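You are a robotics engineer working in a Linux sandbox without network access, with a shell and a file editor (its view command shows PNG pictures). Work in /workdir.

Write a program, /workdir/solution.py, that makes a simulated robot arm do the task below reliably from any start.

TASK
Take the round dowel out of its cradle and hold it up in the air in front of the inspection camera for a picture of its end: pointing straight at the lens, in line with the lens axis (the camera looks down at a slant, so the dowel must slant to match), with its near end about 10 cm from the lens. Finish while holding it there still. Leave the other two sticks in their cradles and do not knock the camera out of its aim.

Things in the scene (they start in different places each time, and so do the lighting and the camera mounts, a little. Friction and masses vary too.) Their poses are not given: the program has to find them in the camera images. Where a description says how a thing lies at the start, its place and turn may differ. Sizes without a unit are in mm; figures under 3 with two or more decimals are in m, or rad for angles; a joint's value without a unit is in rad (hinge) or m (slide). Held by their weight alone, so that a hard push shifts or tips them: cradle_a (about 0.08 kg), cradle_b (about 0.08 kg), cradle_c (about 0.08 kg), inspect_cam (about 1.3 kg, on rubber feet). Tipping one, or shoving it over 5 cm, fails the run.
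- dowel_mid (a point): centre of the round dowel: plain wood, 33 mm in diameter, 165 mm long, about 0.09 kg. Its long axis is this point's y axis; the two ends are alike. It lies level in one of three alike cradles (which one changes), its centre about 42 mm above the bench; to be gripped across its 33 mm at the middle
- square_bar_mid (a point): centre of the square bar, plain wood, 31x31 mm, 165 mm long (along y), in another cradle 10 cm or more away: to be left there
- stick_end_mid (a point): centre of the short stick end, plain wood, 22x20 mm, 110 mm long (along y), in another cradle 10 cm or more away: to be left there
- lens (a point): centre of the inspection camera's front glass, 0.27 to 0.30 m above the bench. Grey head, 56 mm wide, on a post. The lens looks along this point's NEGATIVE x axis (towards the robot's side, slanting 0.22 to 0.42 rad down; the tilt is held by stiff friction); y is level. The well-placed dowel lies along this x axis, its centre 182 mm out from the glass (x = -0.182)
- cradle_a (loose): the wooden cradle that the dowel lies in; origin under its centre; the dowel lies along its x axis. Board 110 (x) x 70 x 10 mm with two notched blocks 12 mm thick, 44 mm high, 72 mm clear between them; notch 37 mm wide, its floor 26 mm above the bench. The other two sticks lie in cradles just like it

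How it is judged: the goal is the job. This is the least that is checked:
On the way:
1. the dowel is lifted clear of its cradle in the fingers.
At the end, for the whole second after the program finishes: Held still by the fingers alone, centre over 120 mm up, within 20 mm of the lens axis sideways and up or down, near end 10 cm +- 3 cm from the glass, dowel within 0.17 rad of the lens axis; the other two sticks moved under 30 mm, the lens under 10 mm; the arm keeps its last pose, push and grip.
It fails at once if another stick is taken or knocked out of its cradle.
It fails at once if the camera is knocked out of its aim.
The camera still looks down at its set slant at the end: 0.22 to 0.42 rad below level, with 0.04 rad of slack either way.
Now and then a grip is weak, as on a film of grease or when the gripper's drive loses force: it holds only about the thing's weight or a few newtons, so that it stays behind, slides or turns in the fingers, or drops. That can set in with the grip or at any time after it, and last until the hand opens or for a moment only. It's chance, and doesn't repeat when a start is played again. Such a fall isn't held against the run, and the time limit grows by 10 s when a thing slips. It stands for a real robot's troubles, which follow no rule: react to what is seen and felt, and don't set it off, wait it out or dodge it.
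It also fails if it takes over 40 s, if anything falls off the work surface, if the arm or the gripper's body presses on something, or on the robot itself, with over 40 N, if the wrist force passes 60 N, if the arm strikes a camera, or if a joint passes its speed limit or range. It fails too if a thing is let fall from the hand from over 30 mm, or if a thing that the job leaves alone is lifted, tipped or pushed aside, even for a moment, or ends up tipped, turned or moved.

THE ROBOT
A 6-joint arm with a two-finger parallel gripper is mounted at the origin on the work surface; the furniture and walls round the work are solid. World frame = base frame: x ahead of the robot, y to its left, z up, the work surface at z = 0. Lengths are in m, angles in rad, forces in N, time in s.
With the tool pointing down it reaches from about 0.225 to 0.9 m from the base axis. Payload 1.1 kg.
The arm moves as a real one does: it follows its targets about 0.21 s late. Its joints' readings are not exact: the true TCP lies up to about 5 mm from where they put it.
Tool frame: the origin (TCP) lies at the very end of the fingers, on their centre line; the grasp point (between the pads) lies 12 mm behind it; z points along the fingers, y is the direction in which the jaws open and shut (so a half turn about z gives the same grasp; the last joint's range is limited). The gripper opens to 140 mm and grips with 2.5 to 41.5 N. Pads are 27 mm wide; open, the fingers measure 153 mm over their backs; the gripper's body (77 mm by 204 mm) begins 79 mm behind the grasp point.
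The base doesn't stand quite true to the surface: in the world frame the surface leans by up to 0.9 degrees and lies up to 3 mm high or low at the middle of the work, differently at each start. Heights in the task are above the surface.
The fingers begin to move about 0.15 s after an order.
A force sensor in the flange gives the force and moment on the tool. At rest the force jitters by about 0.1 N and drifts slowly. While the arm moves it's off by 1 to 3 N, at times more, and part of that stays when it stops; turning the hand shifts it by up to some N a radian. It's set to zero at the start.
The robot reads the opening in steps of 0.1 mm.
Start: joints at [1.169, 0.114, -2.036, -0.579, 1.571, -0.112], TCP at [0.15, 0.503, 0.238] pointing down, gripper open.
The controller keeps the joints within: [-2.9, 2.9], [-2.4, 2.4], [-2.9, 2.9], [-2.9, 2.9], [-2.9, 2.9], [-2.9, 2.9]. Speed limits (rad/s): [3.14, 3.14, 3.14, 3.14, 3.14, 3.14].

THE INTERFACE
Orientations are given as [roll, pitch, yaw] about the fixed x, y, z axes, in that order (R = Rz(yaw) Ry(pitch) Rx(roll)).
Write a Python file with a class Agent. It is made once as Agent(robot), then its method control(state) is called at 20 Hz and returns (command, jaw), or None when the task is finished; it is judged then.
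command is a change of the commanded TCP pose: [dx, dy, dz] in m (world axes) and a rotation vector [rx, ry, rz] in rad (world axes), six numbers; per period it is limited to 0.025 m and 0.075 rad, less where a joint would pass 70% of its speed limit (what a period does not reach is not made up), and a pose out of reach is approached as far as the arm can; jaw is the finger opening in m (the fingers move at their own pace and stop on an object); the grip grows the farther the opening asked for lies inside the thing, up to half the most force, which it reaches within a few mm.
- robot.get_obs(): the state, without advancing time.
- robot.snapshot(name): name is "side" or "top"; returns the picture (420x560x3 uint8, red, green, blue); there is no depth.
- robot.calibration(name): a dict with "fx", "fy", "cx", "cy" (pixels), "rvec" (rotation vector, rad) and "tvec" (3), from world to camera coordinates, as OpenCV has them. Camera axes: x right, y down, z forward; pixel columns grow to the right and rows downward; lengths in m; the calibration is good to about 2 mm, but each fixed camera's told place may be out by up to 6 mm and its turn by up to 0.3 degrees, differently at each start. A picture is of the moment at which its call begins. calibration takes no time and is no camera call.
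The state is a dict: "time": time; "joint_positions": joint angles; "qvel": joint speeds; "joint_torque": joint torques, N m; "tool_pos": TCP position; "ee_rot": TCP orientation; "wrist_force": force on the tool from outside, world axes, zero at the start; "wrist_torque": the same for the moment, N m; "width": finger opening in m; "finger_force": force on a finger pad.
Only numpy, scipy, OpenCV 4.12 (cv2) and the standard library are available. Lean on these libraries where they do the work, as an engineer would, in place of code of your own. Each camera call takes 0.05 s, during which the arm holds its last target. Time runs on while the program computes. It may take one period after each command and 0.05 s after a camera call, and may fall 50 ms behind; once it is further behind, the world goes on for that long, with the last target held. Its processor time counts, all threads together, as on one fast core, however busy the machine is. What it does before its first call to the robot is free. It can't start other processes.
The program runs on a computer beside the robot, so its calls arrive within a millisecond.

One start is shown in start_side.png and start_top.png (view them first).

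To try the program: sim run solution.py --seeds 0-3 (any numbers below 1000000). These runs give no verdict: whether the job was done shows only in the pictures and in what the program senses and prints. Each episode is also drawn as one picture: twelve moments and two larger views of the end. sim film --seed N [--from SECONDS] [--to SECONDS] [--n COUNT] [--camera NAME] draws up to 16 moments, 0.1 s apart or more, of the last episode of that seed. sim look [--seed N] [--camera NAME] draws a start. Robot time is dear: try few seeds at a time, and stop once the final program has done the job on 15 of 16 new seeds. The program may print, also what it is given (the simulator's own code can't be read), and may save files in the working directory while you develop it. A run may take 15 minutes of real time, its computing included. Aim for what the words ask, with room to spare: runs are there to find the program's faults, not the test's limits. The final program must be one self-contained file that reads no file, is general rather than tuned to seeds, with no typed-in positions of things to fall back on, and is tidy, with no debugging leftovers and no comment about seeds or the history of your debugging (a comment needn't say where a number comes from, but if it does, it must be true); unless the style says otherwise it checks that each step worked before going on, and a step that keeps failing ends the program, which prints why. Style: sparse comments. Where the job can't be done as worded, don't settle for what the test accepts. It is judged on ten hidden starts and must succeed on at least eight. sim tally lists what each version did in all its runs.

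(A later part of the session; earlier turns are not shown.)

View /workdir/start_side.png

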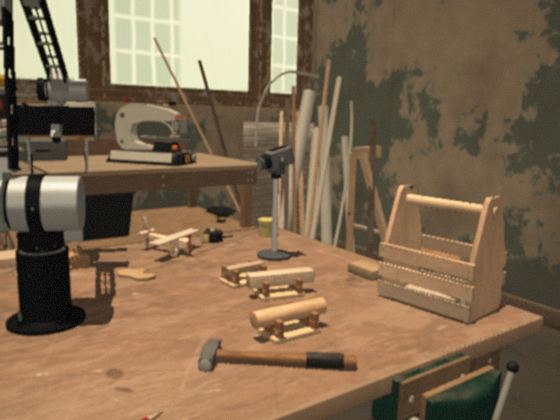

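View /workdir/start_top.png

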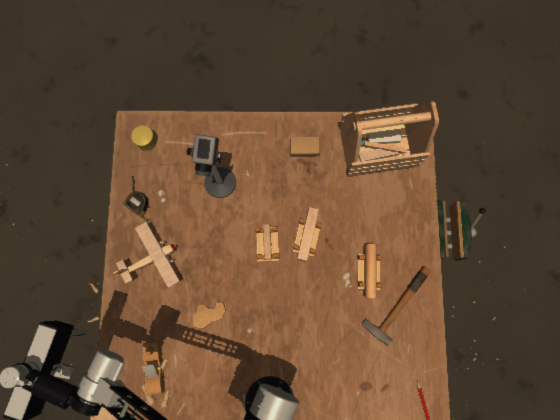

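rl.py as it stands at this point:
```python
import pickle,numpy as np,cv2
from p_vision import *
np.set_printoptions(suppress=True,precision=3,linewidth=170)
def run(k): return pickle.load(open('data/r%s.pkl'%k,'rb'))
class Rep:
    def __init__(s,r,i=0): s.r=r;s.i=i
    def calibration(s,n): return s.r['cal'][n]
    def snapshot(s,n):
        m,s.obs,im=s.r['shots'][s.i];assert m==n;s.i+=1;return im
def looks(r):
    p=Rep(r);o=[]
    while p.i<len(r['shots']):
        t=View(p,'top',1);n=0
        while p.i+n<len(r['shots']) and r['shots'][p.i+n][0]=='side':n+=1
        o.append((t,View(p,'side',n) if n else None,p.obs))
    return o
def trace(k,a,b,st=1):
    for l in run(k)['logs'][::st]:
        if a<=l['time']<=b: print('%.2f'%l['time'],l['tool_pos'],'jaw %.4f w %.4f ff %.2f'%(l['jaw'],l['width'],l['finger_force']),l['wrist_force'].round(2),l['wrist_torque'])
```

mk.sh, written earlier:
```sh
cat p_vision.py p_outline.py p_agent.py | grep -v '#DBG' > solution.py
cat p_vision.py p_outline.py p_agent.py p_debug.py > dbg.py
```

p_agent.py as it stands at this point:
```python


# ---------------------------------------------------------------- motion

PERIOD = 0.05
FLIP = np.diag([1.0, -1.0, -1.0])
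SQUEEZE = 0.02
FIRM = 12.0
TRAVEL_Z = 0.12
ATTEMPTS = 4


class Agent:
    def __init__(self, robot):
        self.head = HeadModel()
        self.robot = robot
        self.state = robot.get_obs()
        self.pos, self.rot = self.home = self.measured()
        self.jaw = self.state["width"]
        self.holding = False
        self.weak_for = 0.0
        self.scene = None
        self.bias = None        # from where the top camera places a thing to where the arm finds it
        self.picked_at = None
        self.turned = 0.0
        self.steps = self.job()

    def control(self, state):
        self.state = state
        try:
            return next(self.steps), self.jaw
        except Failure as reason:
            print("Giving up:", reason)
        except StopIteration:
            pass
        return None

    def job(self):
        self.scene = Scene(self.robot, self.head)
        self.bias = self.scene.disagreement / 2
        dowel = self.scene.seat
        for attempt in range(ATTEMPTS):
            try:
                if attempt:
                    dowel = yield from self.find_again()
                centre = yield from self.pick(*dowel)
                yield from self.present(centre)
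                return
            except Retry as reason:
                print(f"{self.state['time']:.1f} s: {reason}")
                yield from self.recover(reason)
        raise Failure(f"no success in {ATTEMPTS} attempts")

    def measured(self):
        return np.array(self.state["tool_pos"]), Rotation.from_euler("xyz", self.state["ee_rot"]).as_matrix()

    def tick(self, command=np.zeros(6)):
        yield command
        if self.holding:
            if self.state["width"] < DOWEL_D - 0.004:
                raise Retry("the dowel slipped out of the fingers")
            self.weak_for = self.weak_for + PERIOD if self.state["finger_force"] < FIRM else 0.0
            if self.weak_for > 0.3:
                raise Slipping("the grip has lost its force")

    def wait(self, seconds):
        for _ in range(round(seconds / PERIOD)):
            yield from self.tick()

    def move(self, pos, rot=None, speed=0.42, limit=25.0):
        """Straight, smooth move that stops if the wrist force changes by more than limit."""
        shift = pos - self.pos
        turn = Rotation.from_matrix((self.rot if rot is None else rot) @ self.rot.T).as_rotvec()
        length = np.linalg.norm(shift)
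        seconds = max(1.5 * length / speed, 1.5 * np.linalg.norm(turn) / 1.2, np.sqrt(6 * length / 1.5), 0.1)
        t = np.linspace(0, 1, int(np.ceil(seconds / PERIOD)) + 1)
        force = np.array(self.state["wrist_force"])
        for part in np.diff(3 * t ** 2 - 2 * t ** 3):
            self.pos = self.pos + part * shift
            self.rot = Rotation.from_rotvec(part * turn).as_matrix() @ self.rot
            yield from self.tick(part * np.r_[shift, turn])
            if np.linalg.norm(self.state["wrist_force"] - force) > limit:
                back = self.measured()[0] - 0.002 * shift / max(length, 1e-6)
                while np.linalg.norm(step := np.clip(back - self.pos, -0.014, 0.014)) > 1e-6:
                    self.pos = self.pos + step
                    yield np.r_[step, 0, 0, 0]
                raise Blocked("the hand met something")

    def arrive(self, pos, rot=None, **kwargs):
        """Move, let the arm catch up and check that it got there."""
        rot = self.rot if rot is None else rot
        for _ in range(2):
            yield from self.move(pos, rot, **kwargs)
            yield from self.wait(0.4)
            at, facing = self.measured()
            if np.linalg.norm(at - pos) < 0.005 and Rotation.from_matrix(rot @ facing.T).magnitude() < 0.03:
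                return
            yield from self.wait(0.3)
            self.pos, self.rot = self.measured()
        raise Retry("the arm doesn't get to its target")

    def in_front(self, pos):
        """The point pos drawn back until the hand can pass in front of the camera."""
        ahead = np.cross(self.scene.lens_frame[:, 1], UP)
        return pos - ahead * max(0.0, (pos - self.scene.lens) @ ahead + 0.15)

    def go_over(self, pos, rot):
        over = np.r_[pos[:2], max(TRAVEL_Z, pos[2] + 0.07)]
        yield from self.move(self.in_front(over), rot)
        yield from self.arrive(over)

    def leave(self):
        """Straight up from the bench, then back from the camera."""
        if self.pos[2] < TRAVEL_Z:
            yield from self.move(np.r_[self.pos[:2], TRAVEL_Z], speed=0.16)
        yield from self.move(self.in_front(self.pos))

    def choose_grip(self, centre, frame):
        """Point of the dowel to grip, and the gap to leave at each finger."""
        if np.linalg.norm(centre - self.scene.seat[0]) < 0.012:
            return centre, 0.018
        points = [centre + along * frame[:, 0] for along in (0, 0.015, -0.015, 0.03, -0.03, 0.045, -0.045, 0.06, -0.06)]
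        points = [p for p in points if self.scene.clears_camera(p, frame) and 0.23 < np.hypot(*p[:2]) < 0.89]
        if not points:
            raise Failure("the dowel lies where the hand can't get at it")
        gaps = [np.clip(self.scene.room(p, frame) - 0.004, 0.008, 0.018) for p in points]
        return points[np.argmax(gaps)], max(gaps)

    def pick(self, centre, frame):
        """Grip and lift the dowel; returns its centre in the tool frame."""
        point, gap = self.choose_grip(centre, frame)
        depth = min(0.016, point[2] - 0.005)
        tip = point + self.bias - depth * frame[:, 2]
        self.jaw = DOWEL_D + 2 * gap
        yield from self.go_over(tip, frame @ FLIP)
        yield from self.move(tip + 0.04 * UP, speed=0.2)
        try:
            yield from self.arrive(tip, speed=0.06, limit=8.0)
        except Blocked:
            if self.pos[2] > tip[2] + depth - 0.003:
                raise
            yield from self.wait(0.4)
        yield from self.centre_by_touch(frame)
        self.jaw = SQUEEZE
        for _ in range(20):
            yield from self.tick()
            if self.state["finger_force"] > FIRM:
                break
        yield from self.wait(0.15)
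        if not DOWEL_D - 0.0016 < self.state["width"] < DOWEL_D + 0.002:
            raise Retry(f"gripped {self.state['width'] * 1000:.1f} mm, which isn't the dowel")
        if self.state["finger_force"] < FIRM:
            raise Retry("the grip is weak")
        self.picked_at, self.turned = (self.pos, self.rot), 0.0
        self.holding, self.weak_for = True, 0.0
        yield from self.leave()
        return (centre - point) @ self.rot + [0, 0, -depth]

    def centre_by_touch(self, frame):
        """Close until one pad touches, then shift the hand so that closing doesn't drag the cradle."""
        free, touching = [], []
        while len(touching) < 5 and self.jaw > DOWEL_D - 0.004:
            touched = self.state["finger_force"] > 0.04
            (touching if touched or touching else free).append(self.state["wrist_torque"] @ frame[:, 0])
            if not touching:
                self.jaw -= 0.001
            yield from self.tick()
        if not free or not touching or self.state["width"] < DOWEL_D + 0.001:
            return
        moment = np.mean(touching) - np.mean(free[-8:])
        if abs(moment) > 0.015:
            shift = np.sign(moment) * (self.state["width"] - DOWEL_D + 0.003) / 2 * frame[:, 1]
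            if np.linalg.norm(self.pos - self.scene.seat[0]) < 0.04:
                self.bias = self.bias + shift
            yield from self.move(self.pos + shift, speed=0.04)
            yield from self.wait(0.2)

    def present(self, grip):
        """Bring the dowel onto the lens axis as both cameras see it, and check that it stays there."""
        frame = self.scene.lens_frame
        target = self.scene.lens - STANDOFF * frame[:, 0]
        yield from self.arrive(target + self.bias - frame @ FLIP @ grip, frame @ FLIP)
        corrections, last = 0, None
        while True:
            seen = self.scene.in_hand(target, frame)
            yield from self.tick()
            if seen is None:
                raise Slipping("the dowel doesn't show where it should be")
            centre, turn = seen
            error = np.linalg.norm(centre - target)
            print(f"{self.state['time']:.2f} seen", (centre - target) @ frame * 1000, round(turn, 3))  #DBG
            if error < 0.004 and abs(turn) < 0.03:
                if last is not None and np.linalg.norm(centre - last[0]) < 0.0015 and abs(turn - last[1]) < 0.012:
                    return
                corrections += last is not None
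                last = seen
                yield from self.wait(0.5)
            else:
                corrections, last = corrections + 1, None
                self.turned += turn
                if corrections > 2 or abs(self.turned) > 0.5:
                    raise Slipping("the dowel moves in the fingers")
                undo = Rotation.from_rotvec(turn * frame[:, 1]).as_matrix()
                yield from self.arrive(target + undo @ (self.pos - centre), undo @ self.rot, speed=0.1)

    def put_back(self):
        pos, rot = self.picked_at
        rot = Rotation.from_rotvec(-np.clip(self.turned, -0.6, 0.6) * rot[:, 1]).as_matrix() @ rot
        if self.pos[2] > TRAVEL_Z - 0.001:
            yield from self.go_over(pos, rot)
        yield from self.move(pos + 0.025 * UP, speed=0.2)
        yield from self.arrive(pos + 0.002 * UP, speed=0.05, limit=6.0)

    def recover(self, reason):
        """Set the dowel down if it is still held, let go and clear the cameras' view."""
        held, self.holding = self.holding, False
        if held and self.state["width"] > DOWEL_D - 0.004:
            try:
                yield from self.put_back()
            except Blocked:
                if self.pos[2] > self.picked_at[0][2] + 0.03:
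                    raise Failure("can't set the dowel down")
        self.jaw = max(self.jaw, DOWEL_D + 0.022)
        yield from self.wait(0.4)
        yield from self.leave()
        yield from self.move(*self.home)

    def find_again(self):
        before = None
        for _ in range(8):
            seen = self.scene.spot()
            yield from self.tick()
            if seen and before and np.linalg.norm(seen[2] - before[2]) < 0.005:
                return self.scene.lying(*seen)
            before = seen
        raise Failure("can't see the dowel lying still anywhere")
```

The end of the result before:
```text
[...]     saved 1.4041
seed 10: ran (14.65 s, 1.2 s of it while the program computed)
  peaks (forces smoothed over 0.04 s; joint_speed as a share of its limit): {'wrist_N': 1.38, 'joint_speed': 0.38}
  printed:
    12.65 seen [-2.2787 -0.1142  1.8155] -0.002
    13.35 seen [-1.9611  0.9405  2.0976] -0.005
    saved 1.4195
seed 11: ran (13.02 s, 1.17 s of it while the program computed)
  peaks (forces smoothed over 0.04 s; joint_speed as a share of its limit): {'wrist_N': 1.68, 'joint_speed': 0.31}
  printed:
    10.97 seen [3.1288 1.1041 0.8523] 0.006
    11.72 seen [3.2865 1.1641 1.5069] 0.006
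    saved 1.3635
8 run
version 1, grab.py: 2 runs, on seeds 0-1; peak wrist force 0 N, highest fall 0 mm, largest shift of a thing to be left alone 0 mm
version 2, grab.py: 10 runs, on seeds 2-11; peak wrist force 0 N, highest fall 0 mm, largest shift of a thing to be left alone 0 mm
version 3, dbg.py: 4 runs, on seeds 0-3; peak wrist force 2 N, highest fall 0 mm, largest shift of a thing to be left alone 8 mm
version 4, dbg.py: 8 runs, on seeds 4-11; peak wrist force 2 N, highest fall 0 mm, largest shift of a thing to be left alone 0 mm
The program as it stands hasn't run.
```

View /workdir/pics/film_24_5.png

```bash
cd /workdir; ls pics; sed -i 's/< 0.0015 and abs(turn - last\[1\]) < 0.012/< 0.0025 and abs(turn - last[1]) < 0.02/; s/corrections > 2 or/corrections > 3 or/' p_agent.py
cat > p_fault.py <<'E'

_Log = Agent
class Agent(_Log):
    t0 = None; done = False
    def control(s, st):
        out = super().control(st)
        if out is None: return out
        mode = MODES.get('%.4f' % s.spy.cal['top']['tvec'][2], MODES['*'])
        if s.holding and s.t0 is None: s.t0 = st['time']; print('mode', mode, 'grip at', s.t0)
        if s.t0 is not None:
            dt = st['time'] - s.t0 - mode[1]
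            if mode[0] == 'open' and 0 <= dt < 0.3: return out[0], 0.037
            if mode[0] == 'weak' and dt >= 0 and not s.done:
                if s.jaw > 0.03: s.done = True
                else: return out[0], 0.0326
        return out
    def choose_grip(s, c, f):
        o = super().choose_grip(c, f); print('%.1f dowel' % s.state['time'], c, f[:, 0], 'grip', o); return o
E
sh mk.sh; (cat dbg.py; echo "MODES={'1.3842':('open',0.0),'1.3972':('weak',2.0),'1.4090':('open',2.6),'*':('open',1.7)}"; cat p_fault.py) > fault.py; sim run fault.py --seeds 0-3
```

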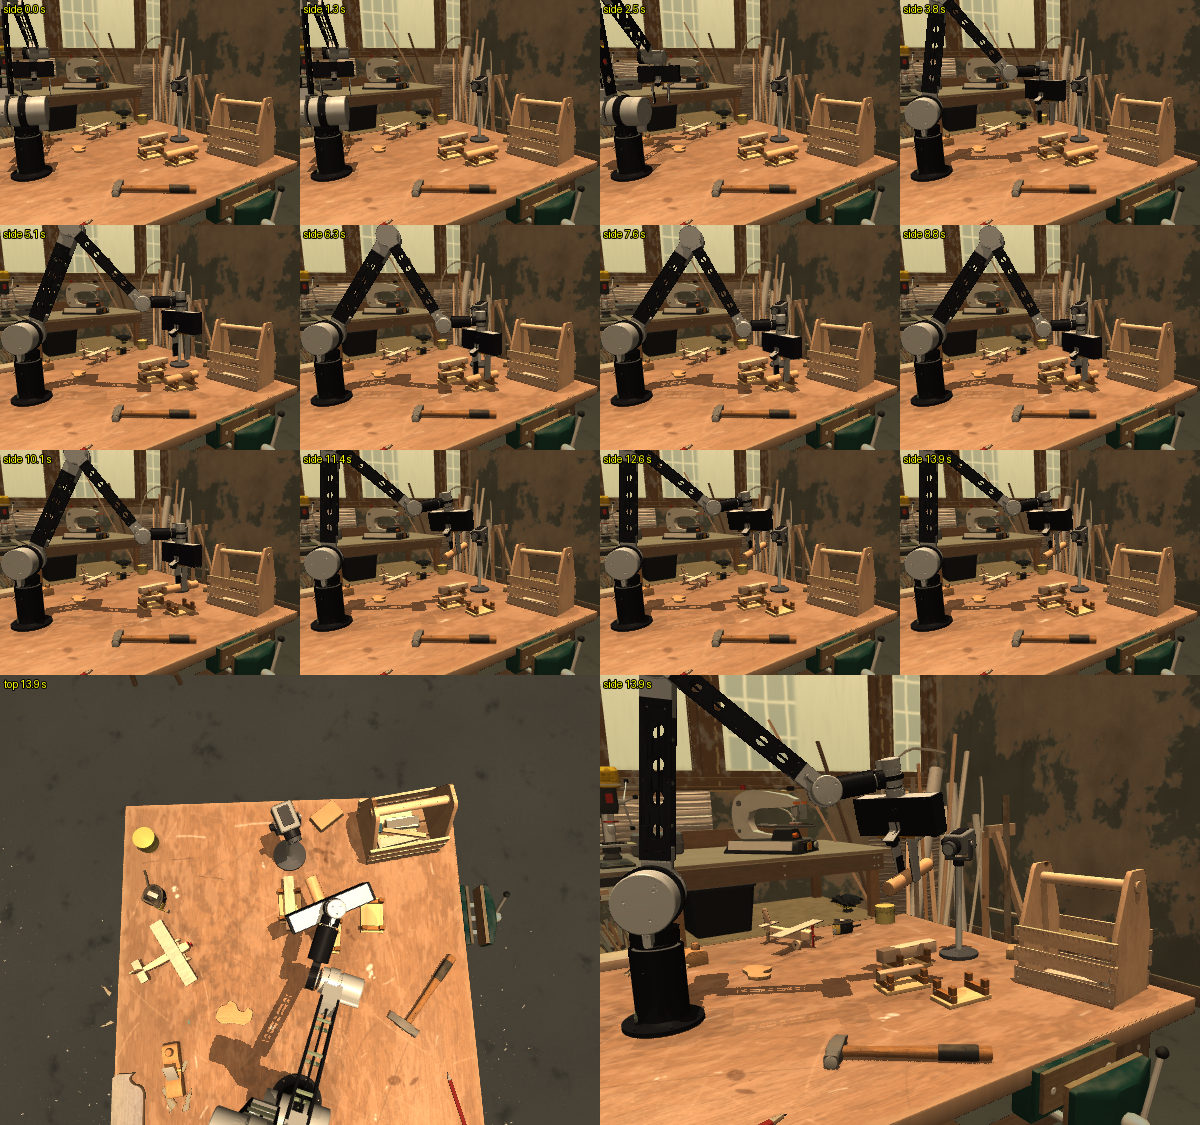

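```text
film_16_0.png
film_16_1.png
film_16_2.png
film_16_3.png
film_24_10.png
film_24_11.png
film_24_4.png
film_24_5.png
film_24_6.png
film_24_7.png
film_24_8.png
film_24_9.png
look_1.png
look_2.png
seed 0: ran (27.47 s, 2.17 s of it while the program computed)
  peaks (forces smoothed over 0.04 s; joint_speed as a share of its limit): {'wrist_N': 15.67, 'joint_speed': 0.36}
  printed:
    0.0 dowel [ 0.4769 -0.1615  0.0425] [ 0.9511 -0.3088 -0.    ] grip (array([ 0.4769, -0.1615,  0.0425]), 0.018)
    mode ('open', 0.0) grip at 9.1167
    9.6 s: the grip has lost its force
    15.3 dowel [ 0.4772 -0.1608  0.0425] [ 0.9495 -0.3136 -0.    ] grip (array([ 0.4772, -0.1608,  0.0425]), 0.018)
    25.48 seen [-1.2481 -1.513  -1.9152] 0.027
    26.18 seen [-0.8576 -0.1279 -2.1784] 0.024
    saved 1.3842
seed 1: ran (33.78 s, 2.18 s of it while the program computed)
  peaks (forces smoothed over 0.04 s; joint_speed as a share of its limit): {'wrist_N': 1.61, 'joint_speed': 0.33}
  printed:
    0.0 dowel [ 0.5679 -0.1214  0.0425] [0.9632 0.2686 0.    ] grip (array([ 0.5679, -0.1214,  0.0425]), 0.018)
    mode ('weak', 2.0) grip at 9.3
    12.0 s: the grip has lost its force
    20.6 dowel [ 0.5681 -0.1223  0.0425] [0.9645 0.2641 0.    ] grip (array([ 0.5681, -0.1223,  0.0425]), 0.018)
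    31.03 seen [-2.8647  0.8132  3.287 ] -0.004
    31.78 seen [ 0.5678  2.9467 -0.0924] -0.0
    32.48 seen [0.3995 1.3086 0.3271] -0.005
    saved 1.3972
seed 2: ran (27.53 s, 2.43 s of it while the program computed)
  peaks (forces smoothed over 0.04 s; joint_speed as a share of its limit): {'wrist_N': 1.95, 'joint_speed': 0.31}
  printed:
    0.0 dowel [ 0.5365 -0.0331  0.0425] [ 0.9659 -0.2588 -0.    ] grip (array([ 0.5365, -0.0331,  0.0425]), 0.018)
    mode ('open', 2.6) grip at 8.7167
    11.22 seen [-0.5349 -1.0664 -2.9735] 0.007
    12.0 s: the dowel slipped out of the fingers
    15.7 dowel [0.5181 0.0711 0.0165] [ 0.9958 -0.0911 -0.    ] grip (array([0.5181, 0.0711, 0.0165]), np.float64(0.018))
    25.53 seen [ 0.0415 -0.3407 -2.5523] 0.005
    26.23 seen [ 0.2632 -0.1013 -1.3949] 0.006
    saved 1.4090
seed 3: ran (41.28 s, 4.62 s of it while the program computed)
  peaks (forces smoothed over 0.04 s; joint_speed as a share of its limit): {'wrist_N': 36.16, 'joint_speed': 0.52}
  printed:
    0.0 dowel [ 0.4509 -0.0742  0.0425] [0.8836 0.4682 0.    ] grip (array([ 0.4509, -0.0742,  0.0425]), 0.018)
    mode ('open', 1.7) grip at 8.975
    11.2 s: the grip has lost its force
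    19.7 dowel [0.4596 0.2746 0.0165] [0.9981 0.0619 0.    ] grip (array([0.4596, 0.2746, 0.0165]), np.float64(0.018))
    22.9 s: the hand met something
    26.9 dowel [0.4597 0.2746 0.0165] [0.9981 0.0622 0.    ] grip (array([0.4597, 0.2746, 0.0165]), np.float64(0.018))
    30.1 s: the hand met something
    34.0 dowel [0.4599 0.2745 0.0165] [0.998  0.0629 0.    ] grip (array([0.4599, 0.2745, 0.0165]), np.float64(0.018))
    37.2 s: the hand met something
    saved 1.3998
    Giving up: no success in 4 attempts
    saved 1.3998
seed 0 drawn, picture: /workdir/pics/film_28_0.png
seed 1 drawn, picture: /workdir/pics/film_28_1.png
seed 2 drawn, picture: /workdir/pics/film_28_2.png
seed 3 drawn, picture: /workdir/pics/film_28_3.png
4 run
```

View /workdir/pics/film_28_3.png

```bash
cd /workdir; python3 - <<'E'
from rl import *
trace('1.3842',9,12,2);print();trace('1.3998',10.5,12,2);print();trace('1.3998',21.5,23.6,1)
E
sim tally
```

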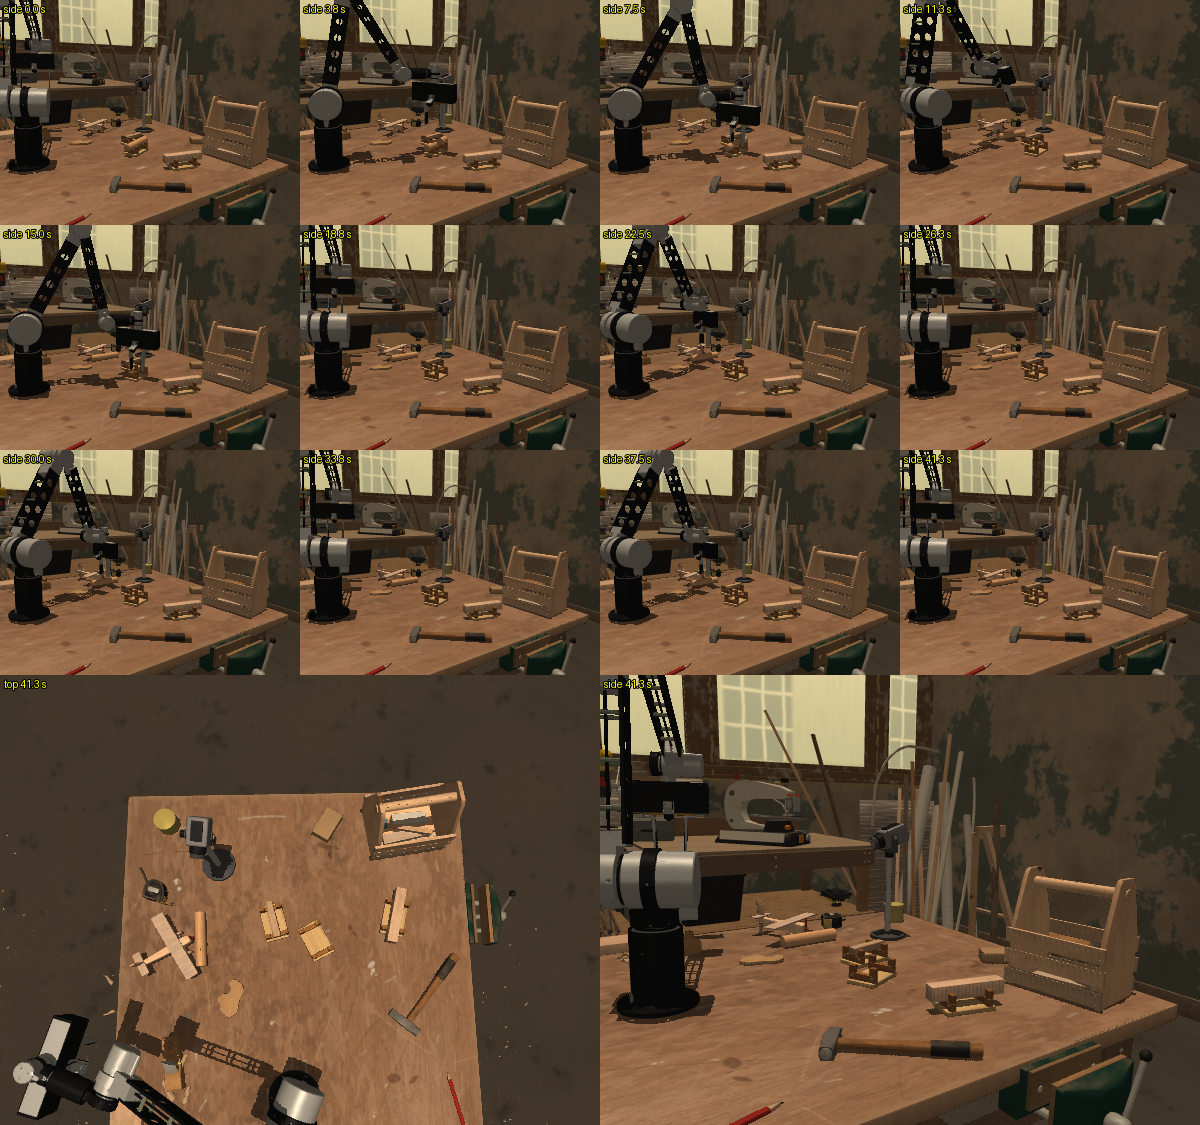

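```text
9.07 [ 0.474 -0.164  0.027] jaw 0.0200 w 0.0324 ff 20.75 [  6.54 -10.06   0.58] [-0.321 -0.209 -0.117]
9.17 [ 0.474 -0.164  0.027] jaw 0.0200 w 0.0324 ff 20.75 [  6.51 -10.     0.77] [-0.318 -0.214 -0.123]
9.27 [ 0.474 -0.164  0.027] jaw 0.0200 w 0.0324 ff 20.75 [  7.2  -10.31  -0.97] [-0.39  -0.263 -0.111]
9.37 [ 0.473 -0.164  0.029] jaw 0.0200 w 0.0363 ff 0.00 [  7.34 -10.12  -1.03] [-0.361 -0.264 -0.121]
9.47 [ 0.473 -0.163  0.036] jaw 0.0200 w 0.0369 ff 0.00 [  7.15 -10.99  -0.99] [-0.388 -0.225 -0.125]
9.57 [ 0.473 -0.164  0.047] jaw 0.0200 w 0.0370 ff 0.00 [  6.87 -10.62  -0.49] [-0.366 -0.229 -0.11 ]
9.67 [ 0.474 -0.164  0.06 ] jaw 0.0200 w 0.0248 ff 0.00 [  6.7  -11.27   0.34] [-0.4   -0.229 -0.121]
9.77 [ 0.475 -0.164  0.072] jaw 0.0200 w 0.0206 ff 0.00 [  6.23 -10.17   0.94] [-0.363 -0.241 -0.125]
9.87 [ 0.475 -0.165  0.074] jaw 0.0200 w 0.0200 ff 0.00 [  6.26 -10.26   0.24] [-0.348 -0.214 -0.121]
9.97 [ 0.475 -0.165  0.068] jaw 0.0200 w 0.0200 ff 0.00 [  5.8  -10.67  -0.09] [-0.4   -0.236 -0.126]
10.07 [ 0.474 -0.164  0.058] jaw 0.0200 w 0.0200 ff 0.00 [ 7.14 -9.97 -0.69] [-0.373 -0.239 -0.114]
10.17 [ 0.473 -0.164  0.054] jaw 0.0200 w 0.0200 ff 5.05 [ 2.97 -8.5  12.3 ] [-0.075  0.465 -0.115]
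10.27 [ 0.476 -0.165  0.054] jaw 0.0550 w 0.0200 ff 5.88 [ 3.99 -9.58 14.38] [-0.129  0.372 -0.109]
10.37 [ 0.475 -0.165  0.054] jaw 0.0550 w 0.0200 ff 0.76 [  7.19 -11.18   1.61] [-0.436 -0.345 -0.099]
10.47 [ 0.473 -0.164  0.054] jaw 0.0550 w 0.0336 ff 0.00 [ 7.22 -9.87 -0.28] [-0.36  -0.238 -0.118]
10.57 [ 0.473 -0.164  0.055] jaw 0.0550 w 0.0510 ff 0.00 [  6.72 -10.45  -0.2 ] [-0.356 -0.224 -0.105]
10.67 [ 0.473 -0.164  0.056] jaw 0.0550 w 0.0546 ff 0.00 [  7.21 -10.44   0.05] [-0.373 -0.237 -0.121]
10.77 [ 0.473 -0.164  0.056] jaw 0.0550 w 0.0550 ff 0.00 [  6.61 -10.4   -0.14] [-0.368 -0.239 -0.127]
10.87 [ 0.472 -0.163  0.059] jaw 0.0550 w 0.0550 ff 0.00 [  6.2  -10.59  -0.78] [-0.381 -0.22  -0.116]
10.97 [ 0.472 -0.163  0.067] jaw 0.0550 w 0.0550 ff 0.00 [  7.28 -10.18  -1.19] [-0.376 -0.253 -0.125]
11.07 [ 0.473 -0.163  0.079] jaw 0.0550 w 0.0550 ff 0.00 [  6.99 -10.36  -1.18] [-0.392 -0.213 -0.107]
11.17 [ 0.474 -0.164  0.093] jaw 0.0550 w 0.0550 ff 0.00 [  5.82 -10.13  -1.01] [-0.39  -0.227 -0.124]
11.27 [ 0.474 -0.164  0.105] jaw 0.0550 w 0.0550 ff 0.00 [  6.09 -10.37   0.19] [-0.37  -0.2   -0.108]
11.37 [ 0.474 -0.164  0.114] jaw 0.0550 w 0.0550 ff 0.00 [  6.35 -10.71   0.2 ] [-0.372 -0.223 -0.123]
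11.47 [ 0.474 -0.164  0.118] jaw 0.0550 w 0.0550 ff 0.00 [  6.74 -10.6   -0.91] [-0.372 -0.241 -0.115]
11.57 [ 0.474 -0.163  0.12 ] jaw 0.0550 w 0.0550 ff 0.00 [  7.   -10.47  -0.66] [-0.394 -0.254 -0.115]
11.67 [ 0.472 -0.159  0.121] jaw 0.0550 w 0.0550 ff 0.00 [  7.17 -11.51  -0.15] [-0.417 -0.259 -0.115]
11.77 [ 0.467 -0.15   0.123] jaw 0.0550 w 0.0550 ff 0.00 [  6.96 -11.25  -0.37] [-0.396 -0.268 -0.109]
11.87 [ 0.461 -0.137  0.125] jaw 0.0550 w 0.0550 ff 0.00 [  6.08 -10.67  -0.63] [-0.385 -0.258 -0.106]
11.97 [ 0.453 -0.12   0.128] jaw 0.0550 w 0.0550 ff 0.00 [  7.3  -10.52  -0.96] [-0.394 -0.257 -0.094]

10.53 [ 0.447 -0.031  0.129] jaw 0.0200 w 0.0325 ff 20.66 [-0.01 -2.5  -2.01] [-0.093  0.02  -0.022]
10.62 [ 0.45  -0.004  0.136] jaw 0.0200 w 0.0325 ff 20.66 [ 0.2  -3.87 -3.48] [-0.095  0.065 -0.026]
10.72 [0.453 0.029 0.144] jaw 0.0200 w 0.0325 ff 20.66 [ 1.48 -2.36 -2.83] [-0.079  0.1   -0.017]
10.82 [0.457 0.065 0.152] jaw 0.0200 w 0.0325 ff 20.66 [-0.63 -0.82 -1.03] [-0.035  0.112 -0.018]
10.93 [0.46  0.102 0.161] jaw 0.0200 w 0.0363 ff 0.00 [-0.1  -2.2   0.35] [-0.028  0.129 -0.018]
11.03 [0.463 0.14  0.171] jaw 0.0200 w 0.0369 ff 0.00 [-0.48 -2.39  0.42] [-0.024  0.155 -0.026]
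11.12 [0.466 0.174 0.179] jaw 0.0200 w 0.0370 ff 0.00 [ 0.53 -0.99 -1.44] [ 0.003  0.181 -0.022]
11.22 [0.469 0.205 0.186] jaw 0.0200 w 0.0248 ff 0.00 [-0.51 -1.28  0.79] [ 0.045  0.224 -0.021]
11.32 [0.47  0.226 0.191] jaw 0.0200 w 0.0206 ff 0.00 [-0.21 -0.83 -0.38] [0.104 0.222 0.001]
11.43 [0.47  0.232 0.192] jaw 0.0200 w 0.0200 ff 0.00 [-0.11 -1.7  -0.11] [ 0.086  0.217 -0.014]
11.53 [0.469 0.223 0.19 ] jaw 0.0200 w 0.0200 ff 0.00 [-0.23 -0.75  0.5 ] [ 0.083  0.211 -0.018]
11.62 [0.468 0.203 0.185] jaw 0.0200 w 0.0200 ff 0.00 [ 0.32 -0.65 -0.51] [ 0.064  0.221 -0.01 ]
11.72 [0.466 0.175 0.179] jaw 0.0200 w 0.0200 ff 0.00 [ 0.34 -0.69 -0.24] [ 0.037  0.183 -0.025]
11.82 [0.464 0.141 0.171] jaw 0.0200 w 0.0200 ff 0.00 [ 0.38 -1.53 -1.16] [ 0.011  0.154 -0.013]
11.93 [0.461 0.104 0.162] jaw 0.0200 w 0.0200 ff 0.00 [ 1.14 -1.11  0.67] [-0.023  0.116 -0.028]

21.50 [0.44  0.29  0.126] jaw 0.0690 w 0.0690 ff 0.00 [ 1.29 -1.6  -0.17] [-0.083 -0.059 -0.018]
21.55 [0.445 0.286 0.124] jaw 0.0690 w 0.0690 ff 0.00 [-0.61 -2.06 -0.62] [-0.075 -0.043 -0.023]
21.60 [0.45  0.283 0.123] jaw 0.0690 w 0.0690 ff 0.00 [-0.08 -2.16 -0.01] [-0.079 -0.037 -0.016]
21.65 [0.452 0.281 0.122] jaw 0.0690 w 0.0690 ff 0.00 [ 0.58 -2.22 -0.71] [-0.071 -0.033 -0.012]
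21.70 [0.454 0.279 0.121] jaw 0.0690 w 0.0690 ff 0.00 [ 0.74 -2.    0.17] [-0.047 -0.051 -0.03 ]
21.75 [0.456 0.279 0.121] jaw 0.0690 w 0.0690 ff 0.00 [-0.05 -1.77 -0.11] [-0.035 -0.032 -0.02 ]
21.80 [0.456 0.278 0.121] jaw 0.0690 w 0.0690 ff 0.00 [ 0.43 -2.21 -0.25] [-0.032 -0.034 -0.006]
21.85 [0.457 0.278 0.121] jaw 0.0690 w 0.0690 ff 0.00 [ 0.65 -1.75  0.07] [-0.027 -0.018 -0.01 ]
21.90 [0.457 0.278 0.121] jaw 0.0690 w 0.0690 ff 0.00 [ 0.4  -1.73 -0.43] [-0.019 -0.013 -0.014]
21.95 [0.457 0.278 0.121] jaw 0.0690 w 0.0690 ff 0.00 [ 0.09 -2.01 -0.08] [-0.047  0.005 -0.026]
22.00 [0.458 0.278 0.121] jaw 0.0690 w 0.0690 ff 0.00 [ 0.29 -1.83 -0.56] [-0.011  0.003 -0.02 ]
22.05 [0.458 0.278 0.12 ] jaw 0.0690 w 0.0690 ff 0.00 [ 0.35 -1.82 -0.55] [-0.037 -0.005  0.002]
22.10 [0.458 0.278 0.12 ] jaw 0.0690 w 0.0690 ff 0.00 [-0.   -1.88 -0.36] [-0.039 -0.005 -0.002]
22.15 [0.458 0.278 0.12 ] jaw 0.0690 w 0.0690 ff 0.00 [ 0.18 -2.42 -0.28] [-0.064  0.002 -0.004]
22.20 [0.459 0.278 0.119] jaw 0.0690 w 0.0690 ff 0.00 [ 0.15 -1.86  0.41] [-0.022 -0.006 -0.022]
22.25 [0.46  0.278 0.116] jaw 0.0690 w 0.0690 ff 0.00 [ 0.03 -1.69  0.52] [-0.029 -0.002 -0.019]
22.30 [0.46  0.278 0.112] jaw 0.0690 w 0.0690 ff 0.00 [-0.07 -1.87  1.05] [-0.031 -0.009 -0.013]
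22.35 [0.46  0.278 0.105] jaw 0.0690 w 0.0690 ff 0.00 [-0.73 -1.77  0.71] [-0.058 -0.015 -0.032]
22.40 [0.459 0.278 0.098] jaw 0.0690 w 0.0690 ff 0.00 [-0.64 -1.6  -0.5 ] [-0.037  0.006 -0.03 ]
22.45 [0.459 0.278 0.09 ] jaw 0.0690 w 0.0690 ff 0.00 [-0.17 -2.42  0.52] [-0.027 -0.011 -0.009]
22.50 [0.459 0.278 0.082] jaw 0.0690 w 0.0690 ff 0.00 [ 0.21 -2.55  0.21] [-0.045 -0.018 -0.012]
22.55 [0.459 0.278 0.073] jaw 0.0690 w 0.0690 ff 0.00 [ 0.69 -2.44 -0.04] [-0.043 -0.018 -0.024]
22.60 [0.459 0.278 0.065] jaw 0.0690 w 0.0690 ff 0.00 [ 0.66 -2.61  0.23] [-0.037 -0.012 -0.005]
22.65 [0.458 0.277 0.059] jaw 0.0690 w 0.0690 ff 0.00 [ 0.68 -2.38  0.14] [-0.035  0.006 -0.025]
22.70 [0.458 0.277 0.053] jaw 0.0690 w 0.0690 ff 0.00 [ 0.18 -1.83 -0.17] [-0.035 -0.017 -0.014]
22.75 [0.458 0.277 0.05 ] jaw 0.0690 w 0.0690 ff 0.00 [ 1.33 -2.03 -0.55] [-0.042 -0.01  -0.019]
22.80 [0.458 0.277 0.048] jaw 0.0690 w 0.0690 ff 0.00 [ 0.26 -2.12 -0.76] [-0.035 -0.01  -0.006]
22.85 [0.458 0.277 0.047] jaw 0.0690 w 0.0690 ff 8.38 [-8.02 -8.74 16.4 ] [-0.833  2.013  0.378]
22.90 [0.459 0.278 0.046] jaw 0.0690 w 0.0688 ff 17.30 [-18.02 -16.04  34.19] [-1.667  4.227  0.825]
22.95 [0.459 0.278 0.046] jaw 0.0690 w 0.0688 ff 14.70 [-14.58 -13.79  29.26] [-1.34   3.499  0.685]
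23.00 [0.458 0.278 0.046] jaw 0.0690 w 0.0690 ff 6.49 [-6.01 -7.55 12.53] [-0.64   1.556  0.307]
23.05 [0.458 0.277 0.047] jaw 0.0690 w 0.0690 ff 2.49 [-1.48 -4.45  4.67] [-0.294  0.537  0.095]
23.10 [0.458 0.277 0.047] jaw 0.0690 w 0.0690 ff 0.44 [ 0.08 -2.62  0.47] [-0.138  0.098  0.007]
23.15 [0.458 0.277 0.047] jaw 0.0690 w 0.0690 ff 0.00 [ 0.8  -2.03 -0.57] [-0.044 -0.016 -0.012]
23.20 [0.458 0.277 0.047] jaw 0.0690 w 0.0690 ff 0.00 [ 0.87 -1.86 -0.57] [-0.035 -0.014 -0.026]
23.25 [0.458 0.277 0.048] jaw 0.0690 w 0.0690 ff 0.00 [ 0.78 -1.71 -0.49] [-0.026 -0.012 -0.002]
23.30 [0.458 0.277 0.048] jaw 0.0690 w 0.0690 ff 0.00 [ 1.24 -1.94 -0.73] [-0.044 -0.022  0.003]
23.35 [0.458 0.277 0.048] jaw 0.0690 w 0.0690 ff 0.00 [ 0.94 -2.21 -0.54] [-0.027 -0.032 -0.016]
23.40 [0.458 0.277 0.048] jaw 0.0690 w 0.0690 ff 0.00 [ 0.95 -2.31 -0.84] [-0.027 -0.021 -0.027]
23.45 [0.458 0.277 0.049] jaw 0.0690 w 0.0690 ff 0.00 [ 0.75 -1.85 -1.13] [-0.055 -0.015 -0.018]
23.50 [0.458 0.277 0.05 ] jaw 0.0690 w 0.0690 ff 0.00 [ 0.91 -2.36 -1.6 ] [-0.041 -0.009 -0.022]
23.55 [0.458 0.277 0.052] jaw 0.0690 w 0.0690 ff 0.00 [ 0.69 -2.16 -1.04] [-0.044 -0.023 -0.016]
23.60 [0.458 0.277 0.055] jaw 0.0690 w 0.0690 ff 0.00 [ 0.81 -2.36 -1.55] [-0.031  0.008 -0.01 ]
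version 1, grab.py: 2 runs, on seeds 0-1; peak wrist force 0 N, highest fall 0 mm, largest shift of a thing to be left alone 0 mm
version 2, grab.py: 10 runs, on seeds 2-11; peak wrist force 0 N, highest fall 0 mm, largest shift of a thing to be left alone 0 mm
version 3, dbg.py: 4 runs, on seeds 0-3; peak wrist force 2 N, highest fall 0 mm, largest shift of a thing to be left alone 8 mm
version 4, dbg.py: 8 runs, on seeds 4-11; peak wrist force 2 N, highest fall 0 mm, largest shift of a thing to be left alone 0 mm
version 5, fault.py: 4 runs, on seeds 0-3; peak wrist force 36 N, highest fall 157 mm, largest shift of a thing to be left alone 0 mm
The program as it stands hasn't run.
```

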